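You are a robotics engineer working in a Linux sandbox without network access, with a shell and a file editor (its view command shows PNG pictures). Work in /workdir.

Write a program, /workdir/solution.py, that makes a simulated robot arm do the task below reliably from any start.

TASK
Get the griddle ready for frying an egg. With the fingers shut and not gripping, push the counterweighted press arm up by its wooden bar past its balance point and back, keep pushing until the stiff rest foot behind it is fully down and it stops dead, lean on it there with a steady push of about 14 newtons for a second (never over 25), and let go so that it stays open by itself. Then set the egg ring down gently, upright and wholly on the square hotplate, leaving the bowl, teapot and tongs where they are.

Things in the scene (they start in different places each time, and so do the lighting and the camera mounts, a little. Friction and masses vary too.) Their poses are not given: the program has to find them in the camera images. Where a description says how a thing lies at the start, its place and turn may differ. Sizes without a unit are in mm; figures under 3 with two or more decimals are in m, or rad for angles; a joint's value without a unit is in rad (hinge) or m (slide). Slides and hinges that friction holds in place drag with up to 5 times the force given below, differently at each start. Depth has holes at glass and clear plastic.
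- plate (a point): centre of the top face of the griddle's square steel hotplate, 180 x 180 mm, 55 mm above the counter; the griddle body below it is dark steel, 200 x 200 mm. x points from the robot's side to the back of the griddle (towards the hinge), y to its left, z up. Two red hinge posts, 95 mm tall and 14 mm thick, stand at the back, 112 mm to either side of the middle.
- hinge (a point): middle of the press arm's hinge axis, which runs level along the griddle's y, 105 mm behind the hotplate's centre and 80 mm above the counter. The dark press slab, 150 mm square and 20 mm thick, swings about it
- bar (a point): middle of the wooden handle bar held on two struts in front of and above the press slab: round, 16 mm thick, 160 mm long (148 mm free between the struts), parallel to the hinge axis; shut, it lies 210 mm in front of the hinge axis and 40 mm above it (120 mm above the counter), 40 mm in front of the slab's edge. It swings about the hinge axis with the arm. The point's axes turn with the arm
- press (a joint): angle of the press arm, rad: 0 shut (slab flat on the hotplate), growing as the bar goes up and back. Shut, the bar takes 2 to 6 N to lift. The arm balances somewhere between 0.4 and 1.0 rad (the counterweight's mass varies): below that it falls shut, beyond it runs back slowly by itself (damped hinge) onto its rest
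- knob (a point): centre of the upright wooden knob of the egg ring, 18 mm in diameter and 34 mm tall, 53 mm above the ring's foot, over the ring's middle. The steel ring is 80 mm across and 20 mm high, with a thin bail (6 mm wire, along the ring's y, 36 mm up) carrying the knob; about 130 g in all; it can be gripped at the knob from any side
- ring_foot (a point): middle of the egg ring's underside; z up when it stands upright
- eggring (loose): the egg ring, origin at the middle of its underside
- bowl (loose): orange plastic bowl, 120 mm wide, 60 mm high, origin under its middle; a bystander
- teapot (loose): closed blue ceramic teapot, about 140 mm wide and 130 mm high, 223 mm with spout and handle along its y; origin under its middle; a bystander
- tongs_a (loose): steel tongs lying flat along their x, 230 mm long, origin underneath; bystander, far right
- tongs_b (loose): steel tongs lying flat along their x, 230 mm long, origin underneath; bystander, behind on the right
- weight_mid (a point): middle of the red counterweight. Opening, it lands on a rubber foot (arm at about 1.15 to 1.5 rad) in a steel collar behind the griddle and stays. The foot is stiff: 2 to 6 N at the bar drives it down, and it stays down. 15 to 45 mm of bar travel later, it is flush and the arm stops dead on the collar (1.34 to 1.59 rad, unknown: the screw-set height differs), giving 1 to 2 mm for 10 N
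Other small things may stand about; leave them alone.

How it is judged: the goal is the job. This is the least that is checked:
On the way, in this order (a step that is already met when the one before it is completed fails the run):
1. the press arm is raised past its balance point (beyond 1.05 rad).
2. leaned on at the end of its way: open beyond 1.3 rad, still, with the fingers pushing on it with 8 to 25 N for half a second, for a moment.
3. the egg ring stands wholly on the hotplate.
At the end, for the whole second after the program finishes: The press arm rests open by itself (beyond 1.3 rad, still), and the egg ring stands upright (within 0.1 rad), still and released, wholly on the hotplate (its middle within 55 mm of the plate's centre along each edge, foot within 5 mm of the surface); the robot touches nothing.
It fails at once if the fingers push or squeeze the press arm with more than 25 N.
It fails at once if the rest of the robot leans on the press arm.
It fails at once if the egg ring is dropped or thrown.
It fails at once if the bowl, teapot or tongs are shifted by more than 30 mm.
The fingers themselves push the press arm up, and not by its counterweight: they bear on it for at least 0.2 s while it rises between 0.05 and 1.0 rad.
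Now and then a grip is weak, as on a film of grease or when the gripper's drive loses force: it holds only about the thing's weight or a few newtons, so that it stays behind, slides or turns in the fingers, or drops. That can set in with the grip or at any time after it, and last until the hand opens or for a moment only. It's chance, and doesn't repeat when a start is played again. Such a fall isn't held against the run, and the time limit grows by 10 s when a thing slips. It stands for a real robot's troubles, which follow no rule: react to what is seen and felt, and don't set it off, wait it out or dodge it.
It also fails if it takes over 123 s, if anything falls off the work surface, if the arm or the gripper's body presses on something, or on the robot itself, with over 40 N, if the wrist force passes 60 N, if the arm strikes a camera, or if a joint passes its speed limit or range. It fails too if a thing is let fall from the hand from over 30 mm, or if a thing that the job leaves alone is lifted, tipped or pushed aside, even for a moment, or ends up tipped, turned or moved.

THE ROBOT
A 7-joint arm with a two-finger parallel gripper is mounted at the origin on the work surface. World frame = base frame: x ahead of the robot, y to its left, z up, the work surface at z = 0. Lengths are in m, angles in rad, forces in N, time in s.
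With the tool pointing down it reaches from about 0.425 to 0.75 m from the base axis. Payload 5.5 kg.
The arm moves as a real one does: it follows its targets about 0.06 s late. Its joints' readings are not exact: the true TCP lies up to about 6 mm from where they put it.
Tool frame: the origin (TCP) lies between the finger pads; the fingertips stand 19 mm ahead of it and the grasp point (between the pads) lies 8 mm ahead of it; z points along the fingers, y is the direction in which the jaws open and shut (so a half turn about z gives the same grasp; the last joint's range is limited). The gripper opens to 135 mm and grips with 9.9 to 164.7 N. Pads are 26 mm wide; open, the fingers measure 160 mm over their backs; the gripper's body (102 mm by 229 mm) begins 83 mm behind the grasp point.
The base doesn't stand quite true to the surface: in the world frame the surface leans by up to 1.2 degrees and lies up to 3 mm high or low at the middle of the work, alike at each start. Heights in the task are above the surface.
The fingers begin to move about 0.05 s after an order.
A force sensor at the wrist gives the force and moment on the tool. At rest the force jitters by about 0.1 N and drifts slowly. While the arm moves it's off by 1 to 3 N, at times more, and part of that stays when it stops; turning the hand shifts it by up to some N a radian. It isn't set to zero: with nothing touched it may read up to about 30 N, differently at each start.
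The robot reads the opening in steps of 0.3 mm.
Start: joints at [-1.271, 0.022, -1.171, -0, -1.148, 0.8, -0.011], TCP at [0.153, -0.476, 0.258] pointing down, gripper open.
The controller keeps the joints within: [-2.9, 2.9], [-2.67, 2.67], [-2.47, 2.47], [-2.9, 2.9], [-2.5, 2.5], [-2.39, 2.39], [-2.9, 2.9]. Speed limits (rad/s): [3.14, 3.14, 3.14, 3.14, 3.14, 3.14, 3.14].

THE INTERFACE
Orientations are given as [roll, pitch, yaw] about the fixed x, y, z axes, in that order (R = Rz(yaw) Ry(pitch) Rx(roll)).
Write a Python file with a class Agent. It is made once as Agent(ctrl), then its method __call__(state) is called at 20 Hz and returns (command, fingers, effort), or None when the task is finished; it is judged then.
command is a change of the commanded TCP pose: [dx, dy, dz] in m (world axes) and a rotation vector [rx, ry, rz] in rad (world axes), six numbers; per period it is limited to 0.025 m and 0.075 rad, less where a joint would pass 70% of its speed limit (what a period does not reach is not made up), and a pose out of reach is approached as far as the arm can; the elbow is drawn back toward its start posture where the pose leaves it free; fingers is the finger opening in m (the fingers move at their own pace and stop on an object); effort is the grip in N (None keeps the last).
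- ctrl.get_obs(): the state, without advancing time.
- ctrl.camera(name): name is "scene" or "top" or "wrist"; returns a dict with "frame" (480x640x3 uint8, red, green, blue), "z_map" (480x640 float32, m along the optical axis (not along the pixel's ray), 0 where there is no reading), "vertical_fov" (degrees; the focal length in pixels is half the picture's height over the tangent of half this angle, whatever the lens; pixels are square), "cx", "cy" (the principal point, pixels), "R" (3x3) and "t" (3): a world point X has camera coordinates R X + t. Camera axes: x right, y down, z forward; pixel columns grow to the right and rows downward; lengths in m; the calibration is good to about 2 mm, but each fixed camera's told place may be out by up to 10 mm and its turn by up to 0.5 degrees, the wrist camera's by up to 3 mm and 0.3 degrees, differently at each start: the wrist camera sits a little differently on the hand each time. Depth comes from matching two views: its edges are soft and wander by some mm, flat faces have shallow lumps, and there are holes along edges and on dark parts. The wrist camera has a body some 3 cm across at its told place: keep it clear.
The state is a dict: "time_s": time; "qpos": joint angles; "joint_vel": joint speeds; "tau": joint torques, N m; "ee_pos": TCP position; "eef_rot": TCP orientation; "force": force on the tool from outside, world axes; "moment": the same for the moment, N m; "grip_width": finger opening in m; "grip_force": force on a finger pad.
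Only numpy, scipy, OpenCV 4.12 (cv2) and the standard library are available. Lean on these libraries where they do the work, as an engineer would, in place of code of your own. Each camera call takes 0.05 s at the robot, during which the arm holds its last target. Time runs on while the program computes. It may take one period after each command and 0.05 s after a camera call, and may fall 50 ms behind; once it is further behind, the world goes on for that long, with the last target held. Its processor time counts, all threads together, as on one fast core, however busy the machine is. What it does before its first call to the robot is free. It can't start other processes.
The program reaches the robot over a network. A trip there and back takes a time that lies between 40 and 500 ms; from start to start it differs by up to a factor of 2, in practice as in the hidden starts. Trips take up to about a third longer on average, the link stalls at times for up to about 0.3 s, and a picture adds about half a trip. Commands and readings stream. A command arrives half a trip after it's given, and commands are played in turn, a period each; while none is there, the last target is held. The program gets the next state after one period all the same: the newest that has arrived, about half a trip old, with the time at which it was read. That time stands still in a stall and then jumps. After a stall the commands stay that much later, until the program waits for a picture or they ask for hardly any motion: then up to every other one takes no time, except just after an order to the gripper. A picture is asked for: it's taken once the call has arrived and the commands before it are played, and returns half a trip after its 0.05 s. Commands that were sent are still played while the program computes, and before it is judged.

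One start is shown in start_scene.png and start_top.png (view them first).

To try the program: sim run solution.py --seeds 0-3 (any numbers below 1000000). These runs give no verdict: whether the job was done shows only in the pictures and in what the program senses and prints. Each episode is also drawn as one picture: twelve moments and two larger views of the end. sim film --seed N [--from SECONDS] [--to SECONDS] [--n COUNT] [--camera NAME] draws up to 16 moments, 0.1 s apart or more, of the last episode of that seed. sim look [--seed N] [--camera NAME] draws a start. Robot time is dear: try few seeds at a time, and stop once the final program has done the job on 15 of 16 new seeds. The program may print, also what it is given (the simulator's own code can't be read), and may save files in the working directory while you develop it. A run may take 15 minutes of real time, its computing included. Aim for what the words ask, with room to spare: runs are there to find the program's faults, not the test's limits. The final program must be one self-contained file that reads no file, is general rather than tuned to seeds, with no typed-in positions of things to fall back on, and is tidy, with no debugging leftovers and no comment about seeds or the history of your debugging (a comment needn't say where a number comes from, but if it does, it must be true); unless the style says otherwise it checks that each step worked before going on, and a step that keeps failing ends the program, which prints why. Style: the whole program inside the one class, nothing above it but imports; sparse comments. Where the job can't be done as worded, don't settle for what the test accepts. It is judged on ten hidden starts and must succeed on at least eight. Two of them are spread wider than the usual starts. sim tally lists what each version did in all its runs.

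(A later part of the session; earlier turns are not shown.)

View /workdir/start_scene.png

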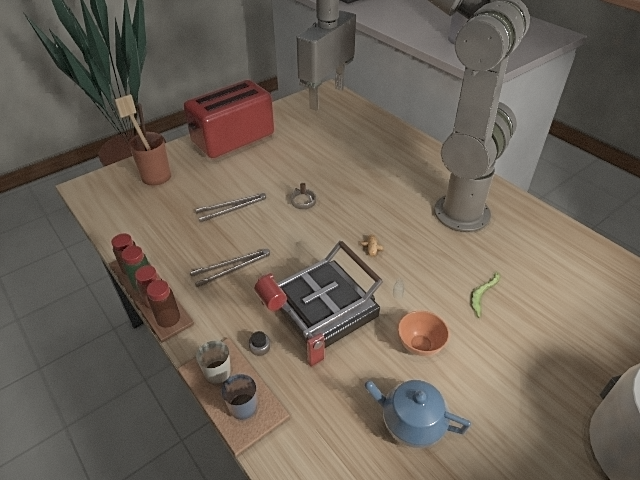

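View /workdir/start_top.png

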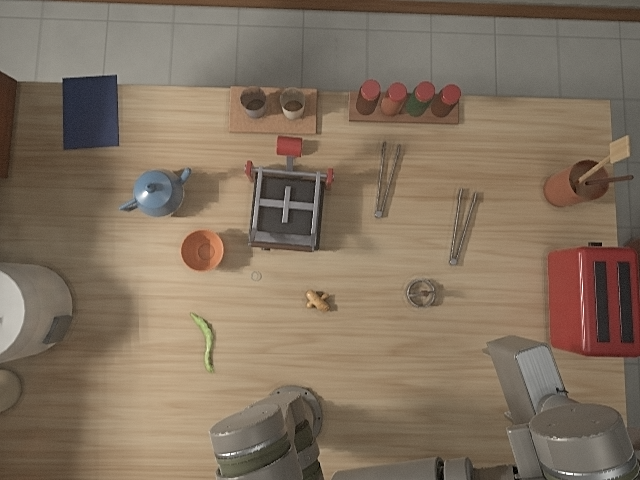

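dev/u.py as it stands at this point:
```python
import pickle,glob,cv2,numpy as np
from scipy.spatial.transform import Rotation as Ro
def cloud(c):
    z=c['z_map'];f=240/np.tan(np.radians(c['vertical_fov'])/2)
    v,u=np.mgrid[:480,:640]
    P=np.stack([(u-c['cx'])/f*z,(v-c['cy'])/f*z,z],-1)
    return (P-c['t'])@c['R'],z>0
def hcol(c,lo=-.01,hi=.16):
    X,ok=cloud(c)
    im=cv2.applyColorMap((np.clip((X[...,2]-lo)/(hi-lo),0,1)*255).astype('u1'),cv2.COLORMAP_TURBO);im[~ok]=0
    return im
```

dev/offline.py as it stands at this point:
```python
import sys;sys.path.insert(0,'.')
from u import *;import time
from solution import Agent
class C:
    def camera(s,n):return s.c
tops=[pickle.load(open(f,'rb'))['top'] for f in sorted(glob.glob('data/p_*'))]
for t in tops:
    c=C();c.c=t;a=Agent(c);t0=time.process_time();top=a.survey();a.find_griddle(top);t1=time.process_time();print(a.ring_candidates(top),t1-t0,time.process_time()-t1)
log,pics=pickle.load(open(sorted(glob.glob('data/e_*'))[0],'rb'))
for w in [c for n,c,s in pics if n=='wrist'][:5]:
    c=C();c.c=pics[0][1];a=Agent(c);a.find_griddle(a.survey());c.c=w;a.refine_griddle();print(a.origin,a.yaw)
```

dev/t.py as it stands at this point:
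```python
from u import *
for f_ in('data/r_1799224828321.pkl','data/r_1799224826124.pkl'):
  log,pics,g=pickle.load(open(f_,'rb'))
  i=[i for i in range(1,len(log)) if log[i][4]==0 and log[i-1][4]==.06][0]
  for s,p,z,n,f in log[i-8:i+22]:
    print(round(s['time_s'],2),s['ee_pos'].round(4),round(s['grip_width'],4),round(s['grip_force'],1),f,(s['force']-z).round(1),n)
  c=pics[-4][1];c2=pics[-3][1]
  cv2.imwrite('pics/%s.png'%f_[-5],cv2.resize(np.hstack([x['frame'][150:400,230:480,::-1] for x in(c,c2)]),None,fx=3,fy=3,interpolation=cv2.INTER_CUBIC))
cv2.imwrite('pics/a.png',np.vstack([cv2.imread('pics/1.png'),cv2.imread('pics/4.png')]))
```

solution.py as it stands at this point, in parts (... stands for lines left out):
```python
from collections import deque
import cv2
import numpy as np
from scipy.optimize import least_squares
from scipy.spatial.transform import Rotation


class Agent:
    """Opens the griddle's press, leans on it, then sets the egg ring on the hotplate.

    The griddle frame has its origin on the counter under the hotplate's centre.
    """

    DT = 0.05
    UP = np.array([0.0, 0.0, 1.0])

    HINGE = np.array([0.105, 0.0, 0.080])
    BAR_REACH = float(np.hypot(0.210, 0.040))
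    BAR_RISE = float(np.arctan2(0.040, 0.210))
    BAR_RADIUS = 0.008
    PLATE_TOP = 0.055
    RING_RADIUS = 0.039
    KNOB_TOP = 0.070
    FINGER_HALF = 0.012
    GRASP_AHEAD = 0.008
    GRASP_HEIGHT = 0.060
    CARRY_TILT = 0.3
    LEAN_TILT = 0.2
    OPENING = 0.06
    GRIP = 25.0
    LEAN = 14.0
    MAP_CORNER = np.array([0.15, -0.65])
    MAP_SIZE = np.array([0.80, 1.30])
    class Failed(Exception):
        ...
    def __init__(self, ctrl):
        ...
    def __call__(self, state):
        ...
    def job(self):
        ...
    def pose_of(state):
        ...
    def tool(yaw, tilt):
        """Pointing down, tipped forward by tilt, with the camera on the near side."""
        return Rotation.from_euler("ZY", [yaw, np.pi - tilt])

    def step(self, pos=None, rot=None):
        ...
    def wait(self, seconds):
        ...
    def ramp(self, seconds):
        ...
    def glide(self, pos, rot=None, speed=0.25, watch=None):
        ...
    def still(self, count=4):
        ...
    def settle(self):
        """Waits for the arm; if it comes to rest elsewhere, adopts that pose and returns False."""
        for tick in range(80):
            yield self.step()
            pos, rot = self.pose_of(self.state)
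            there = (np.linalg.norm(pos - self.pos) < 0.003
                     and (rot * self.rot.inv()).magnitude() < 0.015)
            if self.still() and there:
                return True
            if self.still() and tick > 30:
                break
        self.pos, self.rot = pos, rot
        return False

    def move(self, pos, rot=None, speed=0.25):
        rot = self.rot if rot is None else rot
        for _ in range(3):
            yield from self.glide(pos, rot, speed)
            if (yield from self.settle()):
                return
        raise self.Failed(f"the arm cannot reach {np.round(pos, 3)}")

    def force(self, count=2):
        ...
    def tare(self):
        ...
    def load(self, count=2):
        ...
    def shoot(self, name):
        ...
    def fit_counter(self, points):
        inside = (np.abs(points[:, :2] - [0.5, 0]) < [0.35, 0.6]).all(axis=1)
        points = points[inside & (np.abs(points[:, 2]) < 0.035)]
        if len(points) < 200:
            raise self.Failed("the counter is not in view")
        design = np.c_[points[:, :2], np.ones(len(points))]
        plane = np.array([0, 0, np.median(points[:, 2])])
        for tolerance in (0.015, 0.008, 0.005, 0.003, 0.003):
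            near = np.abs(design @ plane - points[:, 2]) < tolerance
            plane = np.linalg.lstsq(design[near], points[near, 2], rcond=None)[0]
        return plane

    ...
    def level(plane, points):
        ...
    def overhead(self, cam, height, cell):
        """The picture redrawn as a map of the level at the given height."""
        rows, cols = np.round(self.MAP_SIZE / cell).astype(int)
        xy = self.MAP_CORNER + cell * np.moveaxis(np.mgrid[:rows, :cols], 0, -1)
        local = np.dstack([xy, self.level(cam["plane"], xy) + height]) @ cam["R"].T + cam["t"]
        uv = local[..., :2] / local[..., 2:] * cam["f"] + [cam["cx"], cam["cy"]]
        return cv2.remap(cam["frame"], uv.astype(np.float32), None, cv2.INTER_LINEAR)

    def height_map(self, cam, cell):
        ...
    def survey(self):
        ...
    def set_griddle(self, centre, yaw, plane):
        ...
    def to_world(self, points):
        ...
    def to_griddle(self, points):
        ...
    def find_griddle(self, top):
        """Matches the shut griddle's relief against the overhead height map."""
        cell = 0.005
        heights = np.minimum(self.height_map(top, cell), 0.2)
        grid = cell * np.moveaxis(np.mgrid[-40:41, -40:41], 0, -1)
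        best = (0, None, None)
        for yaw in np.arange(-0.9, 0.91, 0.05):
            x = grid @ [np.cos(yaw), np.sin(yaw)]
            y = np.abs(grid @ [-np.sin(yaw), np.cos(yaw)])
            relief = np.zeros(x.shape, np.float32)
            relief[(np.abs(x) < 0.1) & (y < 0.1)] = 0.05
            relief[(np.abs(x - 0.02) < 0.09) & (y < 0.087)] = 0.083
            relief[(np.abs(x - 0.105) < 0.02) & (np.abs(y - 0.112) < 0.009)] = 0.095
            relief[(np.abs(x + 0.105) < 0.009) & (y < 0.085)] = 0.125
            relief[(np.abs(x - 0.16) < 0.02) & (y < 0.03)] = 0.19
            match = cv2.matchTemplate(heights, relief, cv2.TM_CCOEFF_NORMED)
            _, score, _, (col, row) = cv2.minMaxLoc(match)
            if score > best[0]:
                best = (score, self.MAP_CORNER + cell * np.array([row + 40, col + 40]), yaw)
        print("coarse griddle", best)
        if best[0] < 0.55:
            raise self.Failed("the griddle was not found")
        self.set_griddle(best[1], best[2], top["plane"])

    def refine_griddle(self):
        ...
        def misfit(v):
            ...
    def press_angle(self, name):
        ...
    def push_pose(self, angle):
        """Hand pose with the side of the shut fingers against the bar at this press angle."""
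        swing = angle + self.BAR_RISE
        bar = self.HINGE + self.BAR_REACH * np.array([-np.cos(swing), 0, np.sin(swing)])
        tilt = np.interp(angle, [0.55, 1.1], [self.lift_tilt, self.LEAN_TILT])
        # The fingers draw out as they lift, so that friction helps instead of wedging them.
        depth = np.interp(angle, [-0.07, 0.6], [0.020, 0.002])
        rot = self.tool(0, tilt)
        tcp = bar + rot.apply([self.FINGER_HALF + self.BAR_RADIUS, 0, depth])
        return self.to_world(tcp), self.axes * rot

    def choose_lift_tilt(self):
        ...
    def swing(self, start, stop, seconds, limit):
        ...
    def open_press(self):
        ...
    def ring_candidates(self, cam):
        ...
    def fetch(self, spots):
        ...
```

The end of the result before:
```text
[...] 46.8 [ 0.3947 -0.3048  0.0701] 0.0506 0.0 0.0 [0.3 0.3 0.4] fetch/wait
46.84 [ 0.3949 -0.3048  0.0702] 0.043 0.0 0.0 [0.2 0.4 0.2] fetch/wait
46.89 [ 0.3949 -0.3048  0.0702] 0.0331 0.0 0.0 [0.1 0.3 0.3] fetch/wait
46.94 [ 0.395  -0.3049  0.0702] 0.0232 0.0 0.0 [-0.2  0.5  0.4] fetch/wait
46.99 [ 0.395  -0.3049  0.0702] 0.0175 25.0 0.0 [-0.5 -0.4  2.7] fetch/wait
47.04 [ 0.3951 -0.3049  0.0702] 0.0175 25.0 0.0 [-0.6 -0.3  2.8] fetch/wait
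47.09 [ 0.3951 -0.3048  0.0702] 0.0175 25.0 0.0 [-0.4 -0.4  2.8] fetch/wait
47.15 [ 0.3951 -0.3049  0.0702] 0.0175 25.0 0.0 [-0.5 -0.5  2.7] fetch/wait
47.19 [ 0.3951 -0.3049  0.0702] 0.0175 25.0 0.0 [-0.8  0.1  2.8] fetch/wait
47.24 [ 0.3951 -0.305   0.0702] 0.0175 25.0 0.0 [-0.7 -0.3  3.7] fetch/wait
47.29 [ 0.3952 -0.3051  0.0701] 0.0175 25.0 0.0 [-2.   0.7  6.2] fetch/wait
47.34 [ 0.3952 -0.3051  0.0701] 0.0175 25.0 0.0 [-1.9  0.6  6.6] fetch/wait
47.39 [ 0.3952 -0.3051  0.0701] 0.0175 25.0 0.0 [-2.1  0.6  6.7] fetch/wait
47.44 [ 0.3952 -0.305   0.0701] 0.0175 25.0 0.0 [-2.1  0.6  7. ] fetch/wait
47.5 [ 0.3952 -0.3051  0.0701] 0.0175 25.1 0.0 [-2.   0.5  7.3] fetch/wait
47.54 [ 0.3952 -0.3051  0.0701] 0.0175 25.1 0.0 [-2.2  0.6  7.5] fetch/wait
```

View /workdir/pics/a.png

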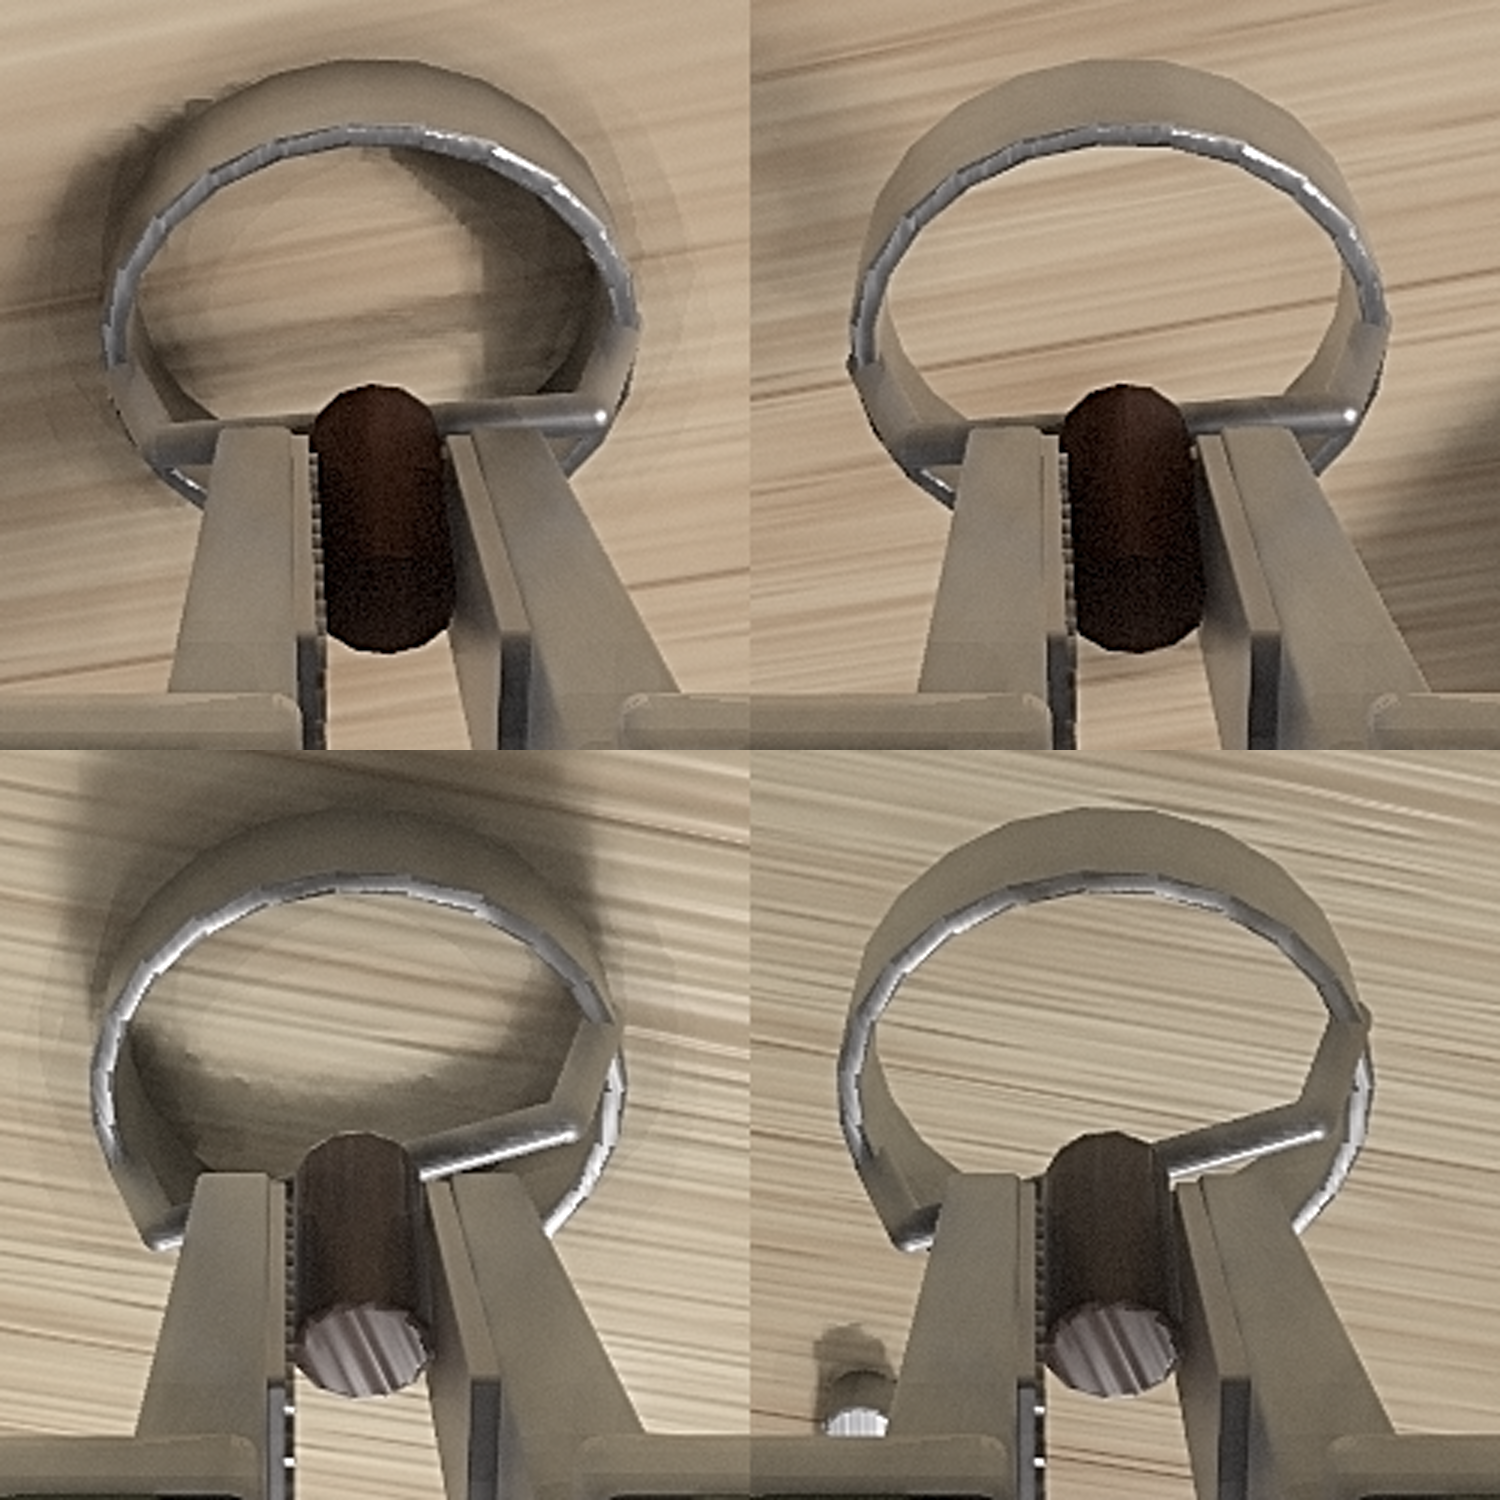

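```bash
cd /workdir; cat > solution.py <<'E'
from collections import deque

import cv2
import numpy as np
from scipy.optimize import least_squares
from scipy.spatial.transform import Rotation


class Agent:
    """Opens the griddle's press, leans on it, then sets the egg ring on the hotplate.

    Each step is a generator that yields one command per period.
    The griddle frame has its origin on the counter under the hotplate's centre.
    """

    DT = 0.05
    UP = np.array([0.0, 0.0, 1.0])

    HINGE = np.array([0.105, 0.0, 0.080])
    BAR_REACH = float(np.hypot(0.210, 0.040))
    BAR_RISE = float(np.arctan2(0.040, 0.210))
    BAR_RADIUS = 0.008
    PLATE_TOP = 0.055
    RING_RADIUS = 0.039

    FINGER_HALF = 0.012
    GRASP_AHEAD = 0.008
    # Fingers, finger slides, body and camera as (centre, half size) in the tool frame.
    HAND = np.array([[[0, 0, -0.018], [0.013, 0.038, 0.037]],
                     [[0, 0, -0.065], [0.028, 0.105, 0.013]],
                     [[0, 0, -0.165], [0.051, 0.115, 0.090]],
                     [[0.085, -0.01, -0.175], [0.02, 0.02, 0.02]]])

    LEAN_FORCE = 14.0
    STOP_STIFFNESS = 6000.0
    GRIP = 25.0
    OPENING = 0.05
    GRASP_HEIGHT = 0.060
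    HOVER = 0.11
    TRAVEL_HEIGHT = 0.34
    # A little in front of the hotplate's centre, to keep the hand off the raised slab.
    RING_PLACE = np.array([-0.012, 0.0, PLATE_TOP])

    MAP_CORNER = np.array([0.15, -0.65])
    MAP_SIZE = np.array([0.80, 1.30])

    class Failed(Exception):
        pass

    def __init__(self, ctrl):
        self.ctrl = ctrl
        self.recent = deque(maxlen=20)
        self.lags = deque(maxlen=200)
        self.fingers = 0.0
        self.steps = self.job()

    def __call__(self, state):
        if not self.recent:
            self.pos, self.rot = self.pose_of(state)
        self.fresh = not self.recent or state["time_s"] > self.state["time_s"]
        if self.fresh:
            self.recent.append(state)
        self.state = state
        try:
            return next(self.steps, None)
        except self.Failed as why:
            print("Stopped:", why)
            return None

    def job(self):
        top = self.shoot("top")
        self.counter = top["plane"]
        self.find_griddle(top)
        self.note_bystanders(top)
        spots = self.ring_spots(top)
        yield from self.open_press()
        yield from self.place_ring(spots)
        print("Done: the press is open and the egg ring stands on the hotplate.")

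    # Motion

    @staticmethod
    def pose_of(state):
        return np.array(state["ee_pos"]), Rotation.from_euler("xyz", state["eef_rot"])

    @staticmethod
    def tool(yaw, tilt):
        """Pointing down, tipped forward by tilt, with the camera on the near side."""
        return Rotation.from_euler("ZY", [yaw, np.pi - tilt])

    def upright_to(self, axis):
        """The shortest turn that takes straight up to this axis."""
        return Rotation.align_vectors([axis], [self.UP])[0]

    @staticmethod
    def between(start, end, u):
        turn = (end[1] * start[1].inv()).as_rotvec()
        return start[0] + u * (end[0] - start[0]), Rotation.from_rotvec(u * turn) * start[1]

    def step(self, pos=None, rot=None):
        pos = self.pos if pos is None else pos
        rot = self.rot if rot is None else rot
        command = np.r_[pos - self.pos, (rot * self.rot.inv()).as_rotvec()]
        self.pos, self.rot = pos, rot
        return command, self.fingers, self.GRIP

    def lag(self):
        """Time from giving a command to seeing it carried out."""
        return float(np.median(self.lags)) if self.lags else 0.7

    def wait(self, seconds):
        """Holds still; a stalled link does not count."""
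        while seconds > 0:
            yield self.step()
            seconds -= self.DT * self.fresh

    def ramp(self, seconds):
        u = np.linspace(0, 1, int(seconds / self.DT) + 2)[1:]
        return u * u * (3 - 2 * u)

    def glide(self, pos, rot=None, speed=0.25, abort=None):
        """Straight move; returns False as soon as abort() is true."""
        start, end = (self.pos, self.rot), (pos, self.rot if rot is None else rot)
        turn = (end[1] * self.rot.inv()).magnitude()
        for u in self.ramp(1.5 * max(np.linalg.norm(pos - self.pos) / speed, turn / 0.7, 0.3)):
            if abort and abort():
                return False
            pose = self.between(start, end, u)
            pace = np.linalg.norm(pose[0] - self.pos) / self.DT
            if pace > 0.15:
                self.lags.append(np.linalg.norm(pose[0] - self.state["ee_pos"]) / pace)
            yield self.step(*pose)
        return True

    def spread(self, key, count=3):
        return np.ptp([s[key] for s in list(self.recent)[-count:]], axis=0).max()

    def settle(self):
        """Waits for the arm; if it comes to rest elsewhere, adopts that pose and returns False."""
        for tick in range(80):
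            yield from self.wait(self.DT)
            pos, rot = self.pose_of(self.state)
            if self.spread("ee_pos") < 0.0003:
                turn = (rot * self.rot.inv()).magnitude()
                if np.linalg.norm(pos - self.pos) < 0.003 and turn < 0.015:
                    return True
                if tick * self.DT > self.lag() + 1.0:
                    break
        self.pos, self.rot = pos, rot
        return False

    def move(self, pos, rot=None, speed=0.25):
        rot = self.rot if rot is None else rot
        for _ in range(3):
            yield from self.glide(pos, rot, speed)
            if (yield from self.settle()):
                return
        raise self.Failed(f"the arm cannot reach {np.round(pos, 3)}")

    def travel(self, pos, rot):
        """Goes straight there if the way is clear, otherwise over the top of things."""
        if self.path_room([(self.pos, self.rot), (pos, rot)], self.obstacles) < 0.025:
            yield from self.glide(np.r_[self.pos[:2], self.TRAVEL_HEIGHT])
            yield from self.glide(np.r_[pos[:2], self.TRAVEL_HEIGHT], rot)
        yield from self.move(pos, rot)

    def set_fingers(self, opening):
        self.fingers = opening
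        yield from self.wait(self.lag() + 0.25)
        for _ in range(40):
            if self.spread("grip_width") < 0.0005:
                break
            yield from self.wait(self.DT)

    def force(self, count):
        return np.median([s["force"] for s in list(self.recent)[-count:]], axis=0)

    def tare(self):
        yield from self.wait(0.3)
        self.zero = self.force(6)

    def load(self, count=3):
        return np.linalg.norm(self.force(count) - self.zero)

    def creep_step(self, overshoot):
        """Distance per period that leaves only `overshoot` under way when a contact is felt."""
        return self.fresh * self.DT * overshoot / max(self.lag(), 0.28)

    # Clearance

    def room(self, pos, rot, points):
        """Gap between the hand and the points, ignoring a few strays."""
        local = (points - pos) @ rot.as_matrix()
        local = local[np.abs(local - [0, 0, -0.12]).max(axis=1) < 0.2]
        if len(local) < 3:
            return 0.06
        outside = np.maximum(np.abs(local[:, None] - self.HAND[:, 0]) - self.HAND[:, 1], 0)
        return np.partition(np.linalg.norm(outside, axis=2).min(axis=1), 2)[2]

    def path_room(self, poses, points):
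        return min(self.room(*self.between(a, b, u), points)
                   for a, b in zip(poses, poses[1:]) for u in np.linspace(0, 1, 12))

    @staticmethod
    def arm_stretch(pos, rot):
        """Distance from the shoulder to the wrist."""
        return np.linalg.norm(pos - rot.apply([0, 0, 0.396]) - [0, 0, 0.279])

    def note_bystanders(self, top):
        tall = (top["height"] > 0.02) & (top["height"] < 0.22)
        off_base = np.linalg.norm(top["points"][:, :2], axis=1) > 0.15
        self.obstacles = self.thin(top["points"][tall & off_base], 0.01)
        local = self.to_griddle(self.obstacles)
        griddle = (np.abs(local[:, :2] - [0.04, 0]) < [0.17, 0.135]).all(axis=1)
        self.bystanders = self.obstacles[~griddle]

    def note_open_press(self, angle):
        def block(low, high):
            spans = [np.arange(a, b + 0.001, 0.01) for a, b in zip(low, high)]
            return np.stack(np.meshgrid(*spans), axis=-1).reshape(-1, 3)

        slab = block([-0.17, -0.08, -0.025], [-0.02, 0.08, -0.005])
        handle = block([-0.22, -0.085, 0.02], [-0.17, 0.085, 0.05])
        press = Rotation.from_euler("y", angle).apply(np.vstack([slab, handle])) + self.HINGE
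        body = block([-0.1, -0.1, self.PLATE_TOP], [0.1, 0.1, self.PLATE_TOP])
        posts = block([0.085, -0.12, 0.095], [0.125, 0.12, 0.095])
        self.obstacles = np.vstack([self.bystanders, self.to_world(np.vstack([press, body, posts]))])

    # Pictures

    def shoot(self, name):
        """A picture, with its depth as world points and their heights above the counter."""
        cam = dict(self.ctrl.camera(name))
        cam["f"] = 240 / np.tan(np.radians(cam["vertical_fov"]) / 2)
        stride = 2 if name == "wrist" else 1
        v, u = stride * np.array(np.nonzero(cam["z_map"][::stride, ::stride] > 0))
        z = cam["z_map"][v, u]
        local = np.c_[(u - cam["cx"]) / cam["f"] * z, (v - cam["cy"]) / cam["f"] * z, z]
        cam["points"] = (local - cam["t"]) @ cam["R"]
        cam["plane"] = self.fit_counter(cam["points"][::11])
        cam["height"] = cam["points"][:, 2] - self.level(cam["plane"], cam["points"])
        return cam

    def fit_counter(self, points):
        points = points[(np.abs(points - [0.5, 0, 0]) < [0.35, 0.7, 0.035]).all(axis=1)]
        if len(points) < 100:
            raise self.Failed("the counter is not in view")
        design = np.c_[points[:, :2], np.ones(len(points))]
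        plane = np.array([0, 0, np.median(points[:, 2])])
        for tolerance in (0.015, 0.008, 0.005, 0.003, 0.003):
            near = np.abs(design @ plane - points[:, 2]) < tolerance
            plane = np.linalg.lstsq(design[near], points[near, 2], rcond=None)[0]
        return plane

    @staticmethod
    def level(plane, points):
        return points[..., :2] @ plane[:2] + plane[2]

    @staticmethod
    def thin(points, cell):
        keys = np.floor(points / cell).astype(np.int64) @ [1, 1 << 16, 1 << 32]
        return points[np.unique(keys, return_index=True)[1]]

    def overhead(self, cam, height, cell):
        """The picture redrawn as a map of the level at the given height."""
        rows, cols = np.round(self.MAP_SIZE / cell).astype(int)
        xy = self.MAP_CORNER + cell * np.moveaxis(np.mgrid[:rows, :cols], 0, -1)
        local = np.dstack([xy, self.level(cam["plane"], xy) + height]) @ cam["R"].T + cam["t"]
        uv = local[..., :2] / local[..., 2:] * cam["f"] + [cam["cx"], cam["cy"]]
        return cv2.remap(cam["frame"], uv.astype(np.float32), None, cv2.INTER_LINEAR)

    def height_map(self, cam, cell):
        shape = np.round(self.MAP_SIZE / cell).astype(int)
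        index = np.round((cam["points"][:, :2] - self.MAP_CORNER) / cell).astype(int)
        inside = ((index >= 0) & (index < shape)).all(axis=1)
        heights = np.zeros(shape, np.float32)
        np.maximum.at(heights, tuple(index[inside].T), cam["height"][inside].astype(np.float32))
        return heights

    # Seeing the griddle

    def set_griddle(self, centre, yaw):
        self.yaw = yaw
        self.axes = self.upright_to(np.r_[-self.counter[:2], 1]) * Rotation.from_euler("z", yaw)
        self.origin = np.r_[centre[:2], self.level(self.counter, centre)]

    def to_world(self, points):
        return self.axes.apply(points) + self.origin

    def to_griddle(self, points):
        return (points - self.origin) @ self.axes.as_matrix()

    def find_griddle(self, top):
        """Matches the shut griddle's relief against the overhead height map."""
        cell, half = 0.005, 40
        heights = np.minimum(self.height_map(top, cell), 0.2)
        grid = cell * (np.moveaxis(np.mgrid[:2 * half + 1, :2 * half + 1], 0, -1) - half)
        best = (0, None, None)
        for yaw in np.arange(-0.9, 0.91, 0.05):
            x = grid @ [np.cos(yaw), np.sin(yaw)]
            y = np.abs(grid @ [-np.sin(yaw), np.cos(yaw)])
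            relief = np.zeros(x.shape, np.float32)
            relief[(np.abs(x) < 0.1) & (y < 0.1)] = 0.05
            relief[(np.abs(x - 0.02) < 0.09) & (y < 0.087)] = 0.083
            relief[(np.abs(x - 0.105) < 0.02) & (np.abs(y - 0.112) < 0.009)] = 0.095
            relief[(np.abs(x + 0.105) < 0.009) & (y < 0.085)] = 0.125
            relief[(np.abs(x - 0.16) < 0.02) & (y < 0.03)] = 0.19
            match = cv2.matchTemplate(heights, relief, cv2.TM_CCOEFF_NORMED)
            _, score, _, (col, row) = cv2.minMaxLoc(match)
            if score > best[0]:
                best = (score, self.MAP_CORNER + cell * (np.array([row, col]) + half), yaw)
        if best[0] < 0.55:
            raise self.Failed("the griddle was not found")
        self.set_griddle(*best[1:])

    def fit_bar(self):
        """Places the griddle frame by a close view of the shut bar; False if that is not seen."""
        cam = self.shoot("wrist")
        self.counter = cam["plane"]
        self.set_griddle(self.origin, self.yaw)
        points = self.to_griddle(cam["points"])
        points = points[(np.abs(points - [-0.105, 0, 0.123]) < [0.045, 0.12, 0.011]).all(axis=1)]
        if len(points) < 200:
            return False
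        ends = np.percentile(points[:, 1], [1, 99])
        middle = ends.mean()
        wood = points[np.abs(points[:, 1] - middle) < 0.065]

        def misfit(v):
            across = wood[:, 0] - v[0] + v[2] * (wood[:, 1] - middle)
            return np.hypot(across, wood[:, 2] - v[1]) - self.BAR_RADIUS

        start = [np.median(wood[:, 0]), 0.120, -np.polyfit(wood[:, 1], wood[:, 0], 1)[0]]
        x, z, slope = least_squares(misfit, start, loss="soft_l1", f_scale=0.001).x
        if abs(z - 0.120) > 0.007 or not 0.13 < np.ptp(ends) < 0.2:
            return False
        turn = np.arctan(slope)
        centre = self.to_world([x + 0.105 * np.cos(turn), middle + 0.105 * np.sin(turn), 0])
        self.set_griddle(centre, self.yaw + turn)
        return True

    def press_angle(self, cam):
        """The raised press's angle, from the underside of its slab; 0 if that is not seen."""
        x, y, z = (self.to_griddle(cam["points"]) - self.HINGE).T
        reach = np.hypot(x, z)
        slab = (np.abs(y) < 0.06) & (reach > 0.045) & (reach < 0.15) & (x < -0.01) & (z > -0.7 * x)
        if slab.sum() < 60:
            return 0.0
        return float(np.median(np.arctan2(z[slab], -x[slab]) + np.arcsin(0.025 / reach[slab])))

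    # Opening the press

    def push_pose(self, angle):
        """Hand pose with the side of the shut fingers against the bar at this press angle."""
        swing = angle + self.BAR_RISE
        bar = self.HINGE + self.BAR_REACH * np.array([-np.cos(swing), 0, np.sin(swing)])
        rot = self.tool(0, np.interp(angle, [0.55, 1.1], [self.lift_tilt, 0.2]))
        # The fingers draw out as they go, so that friction helps instead of wedging them.
        depth = np.interp(angle, [-0.07, 0.6, 1.1, 1.6], [0.020, 0.003, 0.003, -0.001])
        tcp = bar + rot.apply([self.FINGER_HALF + self.BAR_RADIUS, self.along_bar, depth])
        return self.to_world(tcp), self.axes * rot

    def plan_push(self):
        """Picks the flattest hand the elbow allows, and a place on the bar clear of bystanders."""
        for offset in (0.0, 0.035, -0.035, 0.0):
            self.along_bar = offset
            for tilt in np.arange(0.62, 0.39, -0.01):
                self.lift_tilt = tilt
                if self.arm_stretch(*self.push_pose(-0.07)) > 0.27:
                    break
            if self.room(*self.push_pose(-0.07), self.bystanders) > 0.02:
                return

    def push_to(self, angle):
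        self.angle = angle
        return self.step(*self.push_pose(angle))

    def swing(self, angle, seconds, limit=np.inf):
        start = self.angle
        for u in self.ramp(seconds):
            if self.load() > limit:
                return False
            yield self.push_to(start + u * (angle - start))
        return True

    def open_press(self):
        for _ in range(3):
            raised = yield from self.raise_press()
            if raised > 1.05:
                break
        else:
            raise self.Failed("the press arm could not be raised")
        for _ in range(2):
            leaned = yield from self.lean(raised)
            raised = self.press_angle(self.shoot("wrist"))
            if leaned and raised > 1.3:
                break
            if raised < 1.05:
                raise self.Failed("the press arm did not stay open")
        else:
            raise self.Failed("the press arm did not stop dead on its rest")
        self.note_open_press(raised)
        yield from self.glide(self.pos + self.axes.apply([-0.06, 0, 0.02]))

    def raise_press(self):
        """Pushes the bar past the balance point; returns the press angle seen afterwards."""
        self.plan_push()
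        yield from self.travel(self.to_world([-0.115, 0, 0.215]), self.push_pose(0)[1])
        if not self.fit_bar():
            return 0.0
        self.plan_push()
        pos, rot = self.push_pose(-0.07)
        outside = pos - rot.apply([0, 0, 0.07])
        yield from self.move(outside, rot)
        yield from self.tare()
        if (yield from self.glide(pos, rot, 0.05, lambda: self.load() > 6)):
            yield from self.settle()
            self.angle = -0.07
            if self.load() < 6 and (yield from self.swing(1.12, 8.0, limit=15)):
                yield from self.swing(1.08, 0.5)
                yield from self.settle()
                return self.press_angle(self.shoot("wrist"))
            yield from self.swing(-0.07, 0.5 + 4 * (self.angle + 0.07))
        yield from self.move(outside, rot, 0.08)
        return 0.0

    def lean(self, raised):
        """Drives the foot down, holds the push at the stop and backs off; True if it held."""
        yield from self.tare()
        yield from self.swing(max(1.26, raised - 0.05), 2.5, limit=10)
        yield from self.settle()
        deadline = self.state["time_s"] + 45
        held = False
        while not held and self.angle < 1.68 and self.state["time_s"] < deadline:
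            if self.load(2) < 8.5:
                yield self.push_to(self.angle + self.creep_step(0.001) / self.BAR_REACH)
                continue
            yield from self.wait(self.lag() + 0.2)
            shortfall = self.LEAN_FORCE - self.load()
            if abs(shortfall) > 1.3:
                advance = min(shortfall / self.STOP_STIFFNESS, 0.001)
                yield self.push_to(self.angle + advance / self.BAR_REACH)
            else:
                held = yield from self.hold_push(1.5)
        yield from self.swing(self.angle - 0.07, 0.8)
        yield from self.settle()
        return held

    def hold_push(self, seconds):
        """True if the force stays on and the hand stays put for this long."""
        start = self.state
        while self.state["time_s"] < start["time_s"] + seconds:
            yield self.step()
            crept = np.linalg.norm(np.subtract(self.state["ee_pos"], start["ee_pos"]))
            if abs(self.load() - self.LEAN_FORCE) > 2.5 or crept > 0.001:
                return False
        return True

    # Seeing the ring

    def ring_spots(self, top):
        """Likely places, best first: an edge all round a low circle of the ring's size."""
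        cell, margin = 0.002, 24
        grey = cv2.cvtColor(self.overhead(top, 0.015, cell), cv2.COLOR_RGB2GRAY)
        shade = np.pad(np.log(grey.astype(np.float32) + 10), margin, mode="edge")
        down = cv2.Sobel(shade, cv2.CV_32F, 0, 1, scale=0.125)
        across = cv2.Sobel(shade, cv2.CV_32F, 1, 0, scale=0.125)
        rows, cols = grey.shape
        score = np.zeros(grey.shape, np.float32)
        for bearing in np.linspace(0, 2 * np.pi, 24, endpoint=False):
            c, s = float(np.cos(bearing)), float(np.sin(bearing))
            edge = np.minimum(np.abs(c * down + s * across) / 0.15, 1)
            shifts = [(margin + round(r * c), margin + round(r * s)) for r in (18, 19, 20, 21)]
            score += np.max([edge[i:i + rows, j:j + cols] for i, j in shifts], axis=0) / 24
        heights = cv2.resize(self.height_map(top, 0.005), (cols, rows))
        score[cv2.blur(heights, (27, 27)) > 0.03] = 0
        score[cv2.dilate(heights, np.ones((15, 15))) < 0.02] -= 0.25
        spots = []
        for _ in range(8):
            _, peak, _, (col, row) = cv2.minMaxLoc(score)
            cv2.circle(score, (col, row), 25, 0, -1)
            spot = self.MAP_CORNER + cell * np.array([row, col])
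            if peak > 0.45 and 0.3 < np.linalg.norm(spot) < 0.82:
                spots.append(spot)
        return spots[:3]

    def loose_points(self, cam):
        """The wrist picture's points that are not counter, griddle or hand."""
        points, height = cam["points"], cam["height"]
        x, y, _ = self.to_griddle(points).T
        body = (np.abs(x) < 0.107) & (np.abs(y) < 0.107) & (height < self.PLATE_TOP + 0.006)
        back = (x > 0.072) & (np.abs(y) < 0.13)
        u, v, w = ((points - self.pos) @ self.rot.as_matrix()).T
        pads = (np.abs(v) > self.state["grip_width"] / 2 - 0.004) & (np.abs(v) < 0.05)
        hand = (w < -0.025) | (pads & (np.abs(u) < 0.02) & (w < 0.025))
        return points[(height > 0.006) & ~body & ~back & ~hand]

    def ring_misfit(self, offsets, along):
        """Distances from the rim and from the knob, and whether a point has a say at all."""
        radius = np.sqrt(np.maximum((offsets ** 2).sum(axis=-1) - along ** 2, 0))
        rim = np.hypot(radius - self.RING_RADIUS, np.maximum(np.abs(along - 0.010) - 0.009, 0))
        side, end = radius - 0.009, along - 0.070
        knob = np.where((side < 0) & (end < 0), -np.maximum(side, end),
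                        np.hypot(np.maximum(side, 0), np.maximum(end, 0)))
        knob = np.hypot(knob, np.maximum(0.036 - along, 0))
        bail = (np.abs(along - 0.033) < 0.009) & (radius < 0.044)
        return rim, knob, (radius < 0.055) & (np.abs(along - 0.035) < 0.05) & ~bail

    def refine_ring(self, points, foot, axis):
        """Fits the ring's shape to the points; returns (score, foot, axis), or None."""
        frame = self.upright_to(axis).as_matrix()
        points = points[np.linalg.norm(points - foot - 0.03 * axis, axis=1) < 0.075]
        if len(points) < 40:
            return None

        def pose(v):
            tipped = frame @ [v[3] / 0.04, v[4] / 0.04, 1]
            return foot + v[:3], tipped / np.linalg.norm(tipped)

        def measure(v):
            offsets = points - pose(v)[0]
            return self.ring_misfit(offsets, offsets @ pose(v)[1])

        fit = np.zeros(5)
        for scale in (0.004, 0.0015):
            counted = measure(fit)[2]
            if counted.sum() < 30:
                return None
            fit = least_squares(lambda v: np.minimum(*measure(v)[:2])[counted], fit,
                                loss="cauchy", f_scale=scale, x_scale=0.005, max_nfev=20).x
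        rim, knob, counted = measure(fit)
        foot, axis = pose(fit)
        on_rim, on_knob = counted & (rim < 0.004), counted & (knob < 0.004)
        around = (points[on_rim] - foot) @ self.upright_to(axis).as_matrix()
        sectors = np.histogram(np.arctan2(around[:, 1], around[:, 0]), 16, (-np.pi, np.pi))[0]
        agree = on_rim.sum() + on_knob.sum()
        if (sectors >= 3).sum() < 7 or on_knob.sum() < 8 or agree < 0.75 * counted.sum():
            return None
        return 2 * agree - counted.sum(), foot, axis

    def find_ring(self, cam, near, radius):
        """The ring's (foot, axis) within radius of a point, or None; tries upright first."""
        points = self.loose_points(cam)
        points = self.thin(points[np.linalg.norm(points - near, axis=1) < radius + 0.06], 0.003)
        sparse = self.thin(points, 0.006)
        knobs = self.thin(points, 0.009)
        distance = np.linalg.norm(knobs - near, axis=1)
        knobs = knobs[np.argsort(distance)[:min(400, (distance < radius).sum())]]
        knobs = knobs + 0.005 * cam["R"][2]
        leaning = [[np.sin(tilt) * np.cos(b), np.sin(tilt) * np.sin(b), np.cos(tilt)]
                   for tilt in np.arange(0.3, 2.2, 0.3)
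                   for b in np.linspace(0, 2 * np.pi, int(20 * np.sin(tilt)), endpoint=False)]
        for axes in (self.UP[None], np.array(leaning)):
            guesses = []
            for knob in knobs:
                feet = knob - 0.055 * axes
                offsets = sparse[np.linalg.norm(sparse - knob, axis=1) < 0.08] - feet[:, None]
                along = np.einsum("apk,ak->ap", offsets, axes)
                rim, peg, counted = self.ring_misfit(offsets, along)
                votes = (counted * np.where(np.minimum(rim, peg) < 0.006, 1, -1)).sum(axis=1)
                guesses.append((votes.max(), feet[votes.argmax()], axes[votes.argmax()]))
            guesses.sort(key=lambda guess: -guess[0])
            fits = [self.refine_ring(points, foot, axis) for _, foot, axis in guesses[:3]]
            if any(fits):
                return max(filter(None, fits), key=lambda fit: fit[0])[1:]
        return None

    # Moving the ring

    def plan_grasp(self, foot, axis):
        """Hand pose at the knob, tipped forward so that it later keeps off the raised slab."""
        points = self.away_from(self.obstacles, foot)
        frame = self.upright_to(axis)
        bearing = np.arctan2(foot[1], foot[0])
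        easy_yaw = (bearing + self.yaw) / 2
        options = []
        for tilt in (0.3, 0.45, 0.6):
            for turn in np.linspace(-1.5, 1.5, 13):
                rot = frame * self.tool(easy_yaw + turn, tilt)
                ahead = rot.apply(self.UP)
                pos = foot + self.GRASP_HEIGHT * axis - self.GRASP_AHEAD * ahead
                room = min(self.room(pos - back * ahead, rot, points) for back in (0, 0.05, 0.1))
                stretch = self.arm_stretch(pos, rot)
                cost = (0.15 * abs(turn) + 0.2 * tilt + max(np.arccos(-ahead[2]) - 0.3, 0)
                        + 50 * max(0.025 - room, 0) + 50 * max(0.28 - stretch, stretch - 0.78, 0))
                options.append((cost, pos, rot))
        return min(options, key=lambda option: option[0])[1:]

    @staticmethod
    def away_from(points, foot):
        own = (np.linalg.norm(points[:, :2] - foot[:2], axis=1) < 0.055)
        return points[~(own & (points[:, 2] < foot[2] + 0.09))]

    def hover(self, pos, rot):
        return pos - rot.apply([0, 0, self.HOVER]), rot

    def look_for_ring(self, spot, height, wide):
        """Looks at the spot from close by and, if wide, again from higher up."""
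        self.fingers = self.OPENING
        foot = np.r_[spot[:2], self.level(self.counter, spot) + height]
        yield from self.travel(*self.hover(*self.plan_grasp(foot, self.UP)))
        cam = self.shoot("wrist")
        ring = self.find_ring(cam, foot + 0.04 * self.UP, 0.12 if wide else 0.06)
        if ring is None and wide:
            yield from self.move(self.pos + 0.1 * self.UP)
            cam = self.shoot("wrist")
            ring = self.find_ring(cam, foot, 0.3)
        return ring, cam

    def place_ring(self, spots):
        for spot in spots:
            ring, cam = yield from self.look_for_ring(spot, 0.0, wide=False)
            if ring:
                break
        else:
            raise self.Failed("the egg ring was not found")
        self.bystanders = self.away_from(self.bystanders, ring[0])
        self.obstacles = self.away_from(self.obstacles, ring[0])
        for _ in range(5):
            spot, height = yield from self.transfer(*ring, cam["plane"])
            ring, cam = yield from self.look_for_ring(spot, height, wide=True)
            if ring is None:
                raise self.Failed("the egg ring was lost from sight")
            if self.on_hotplate(*ring):
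                if self.press_angle(cam) < 1.3:
                    raise self.Failed("the press is no longer seen open")
                return
        raise self.Failed("the egg ring kept slipping")

    def on_hotplate(self, foot, axis):
        x, y, z = self.to_griddle(foot)
        return max(abs(x), abs(y)) < 0.042 and abs(z - self.PLATE_TOP) < 0.008 and axis[2] > 0.98

    def slipped_out(self):
        return self.state["grip_width"] < 0.012

    def transfer(self, foot, axis, plane):
        """One try at carrying the ring over; returns the place and height at which to look next."""
        if axis[2] < 0.3:
            raise self.Failed("the egg ring has fallen over")
        rest = self.PLATE_TOP * (np.abs(self.to_griddle(foot)[:2]).max() < 0.1)
        if axis[2] > 0.98:
            knob = foot + 0.055 * axis
            axis = self.axes.apply(self.UP)
            foot = np.r_[knob[:2], self.level(plane, knob) + rest]
        grasp = self.plan_grasp(foot, axis)
        if not (yield from self.grip_knob(*grasp)):
            yield from self.let_go()
            return foot, rest

        route = self.plan_carry(axis)
        if (yield from self.glide(np.r_[self.pos[:2], route[0][0][2]], None, 0.08, self.slipped_out)):
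            yield from self.settle()
        if self.slipped_out():
            return foot, rest
        ring, _ = self.held_ring()
        expected = foot + self.pos - grasp[0]
        if ring and axis[2] > 0.98 and np.linalg.norm(ring[0] - expected) > 0.01:
            yield from self.set_down(rest)
            return foot, rest

        for pose in route:
            if not (yield from self.glide(*pose, 0.15, self.slipped_out)):
                return np.array(self.state["ee_pos"]), self.PLATE_TOP
        yield from self.settle()
        yield from self.set_down(self.PLATE_TOP)
        return self.to_world(self.RING_PLACE), self.PLATE_TOP

    def grip_knob(self, pos, rot):
        if np.linalg.norm(self.hover(pos, rot)[0] - self.pos) > 0.03 or (
                rot * self.rot.inv()).magnitude() > 0.1:
            yield from self.travel(*self.hover(pos, rot))
        yield from self.move(pos - rot.apply([0, 0, 0.04]), rot, 0.12)
        yield from self.tare()
        if not (yield from self.glide(pos, rot, 0.04, lambda: self.load() > 6)):
            return False
        yield from self.settle()
        if self.load() > 6:
            return False
        yield from self.set_fingers(0.0)
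        return 0.014 < self.state["grip_width"] < 0.023 and self.state["grip_force"] > self.GRIP / 2

    def plan_carry(self, axis):
        """Level waypoints that right the ring and bring it over the hotplate, past the press."""
        righted = self.upright_to(axis).inv() * self.rot
        jaws = righted.apply([0, 1, 0])
        rot = self.axes * Rotation.from_euler("z", -np.arctan2(-jaws[0], jaws[1])) * righted
        goal = self.to_world(self.RING_PLACE) - rot.apply([0, 0, self.GRASP_AHEAD])
        side = self.to_griddle(self.pos)[1]
        options = []
        for ahead in (None, -0.02, -0.08, -0.14):
            stops = [goal] if ahead is None else [self.to_world([ahead, side, 0]), goal]
            track = np.vstack([np.linspace(a, b, 20) for a, b in zip([self.pos] + stops, stops)])
            apart = np.linalg.norm(self.bystanders[:, None, :2] - track[:, :2], axis=2).min(axis=1)
            floor = self.bystanders[apart < 0.06, 2].max(initial=goal[2])
            z = floor + 0.035 + self.GRASP_HEIGHT + self.GRASP_AHEAD
            route = [(np.r_[stop[:2], z], rot) for stop in stops]
            room = self.path_room([(np.r_[self.pos[:2], z], self.rot)] + route, self.obstacles)
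            options.append((min(room, 0.02) - 0.2 * (floor - goal[2]), route))
        return max(options, key=lambda option: option[0])[1]

    def held_ring(self):
        cam = self.shoot("wrist")
        return self.find_ring(cam, self.pos - 0.015 * self.UP, 0.04), cam["plane"]

    def set_down(self, rest):
        """Lowers the ring until it is felt to stand, then lets go."""
        for _ in range(3):
            if self.slipped_out():
                return
            ring, plane = self.held_ring()
            if ring:
                lowest = ring[0][2] - self.RING_RADIUS * np.linalg.norm(ring[1][:2])
                doubt = 0.005
            else:
                lowest, doubt = self.pos[2] - self.GRASP_AHEAD - self.GRASP_HEIGHT, 0.025
            gap = lowest - self.level(plane, self.pos) - rest
            if ring and gap < 0.002:
                break
            if gap > doubt:
                yield from self.move(self.pos - (gap - doubt) * self.UP, speed=0.04)
            if (yield from self.feel_down(min(gap, doubt) + 0.007)):
                break
        else:
            raise self.Failed("the egg ring was not felt to touch down")
        yield from self.let_go()

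    def feel_down(self, distance):
        yield from self.tare()
        bottom = self.pos[2] - distance
        while self.pos[2] > bottom and not self.slipped_out():
            yield self.step(self.pos - self.creep_step(0.0007) * self.UP)
            if self.force(2)[2] - self.zero[2] > 2.0:
                yield from self.wait(self.lag())
                if self.force(3)[2] - self.zero[2] > 1.5:
                    return True
        return False

    def let_go(self):
        yield from self.set_fingers(self.OPENING)
        if self.state["grip_width"] < self.OPENING - 0.01:
            raise self.Failed("the fingers did not open")
        yield from self.move(*self.hover(self.pos, self.rot), 0.12)
E
cat > dev/offline.py <<'E'
import sys;sys.path.insert(0,'.')
from u import *;import time
from solution import Agent
class C:
    def camera(s,n):return s.c
np.set_printoptions(precision=4,suppress=True)
for t in [pickle.load(open(f,'rb'))['top'] for f in sorted(glob.glob('data/p_*'))]:
    c=C();c.c=t;a=Agent(c);top=a.shoot('top');print(a.ring_spots(top))
for f in ('data/r_1799224828321.pkl','data/r_1799224826124.pkl'):
    log,pics,g=pickle.load(open(f,'rb'));c=C();a=Agent(c);a.counter=g['counter'];a.set_griddle(g['origin'],g['yaw'])
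    for n,p,s in pics[2:]:
        c.c=p;a.state=s;a.pos,a.rot=a.pose_of(s);t0=time.process_time();cam=a.shoot('wrist')
        held=.012<s['grip_width']<.025
        r=a.find_ring(cam,a.pos-[0,0,.015],.04) if held else a.find_ring(cam,a.pos+a.rot.apply([0,0,.11]),.12)
        print(held,a.pos,r,r and round(r[0][2]-a.level(cam['plane'],r[0]),4),r and a.to_griddle(r[0]),round(a.press_angle(cam),3),round(time.process_time()-t0,2))
E
OMP_NUM_THREADS=1 OPENBLAS_NUM_THREADS=1 python3 dev/offline.py
```

```text
[array([ 0.392, -0.292]), array([0.776, 0.106]), array([0.712, 0.138])]
[array([0.486, 0.238]), array([ 0.758, -0.096]), array([ 0.446, -0.272])]
[array([0.48 , 0.248]), array([0.752, 0.036]), array([0.694, 0.078])]
[array([0.474, 0.394]), array([ 0.76, -0.16]), array([ 0.488, -0.302])]
False [ 0.5694 -0.0664  0.2787] None None None 1.357 1.04
False [ 0.5511 -0.0618  0.3096] None None None 1.451 0.76
False [0.4543 0.2449 0.1714] None None None 0.0 0.66
False [0.4709 0.2333 0.1142] None None None 0.0 1.02
True [0.4706 0.2332 0.0737] None None None 0.0 0.26
True [0.4706 0.2334 0.1646] None None None 0.0 0.3
True [ 0.5313 -0.0555  0.1592] None None None 0.814 0.33
False [ 0.5038 -0.0505  0.2197] None None None 1.464 0.83
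False [0.6052 0.0462 0.2795] None None None 1.277 1.21
False [0.5772 0.0404 0.3103] None None None 1.395 0.9
False [ 0.3604 -0.2983  0.1652] None None None 0.0 0.79
False [ 0.3951 -0.3044  0.1099] None None None 0.0 1.13
True [ 0.3953 -0.3052  0.0701] None None None 0.0 0.26
True [ 0.3949 -0.3043  0.1605] None None None 0.0 0.29
True [0.5666 0.0422 0.1599] None None None 0.819 0.36
False [0.5394 0.0347 0.2219] None None None 1.401 1.02
```

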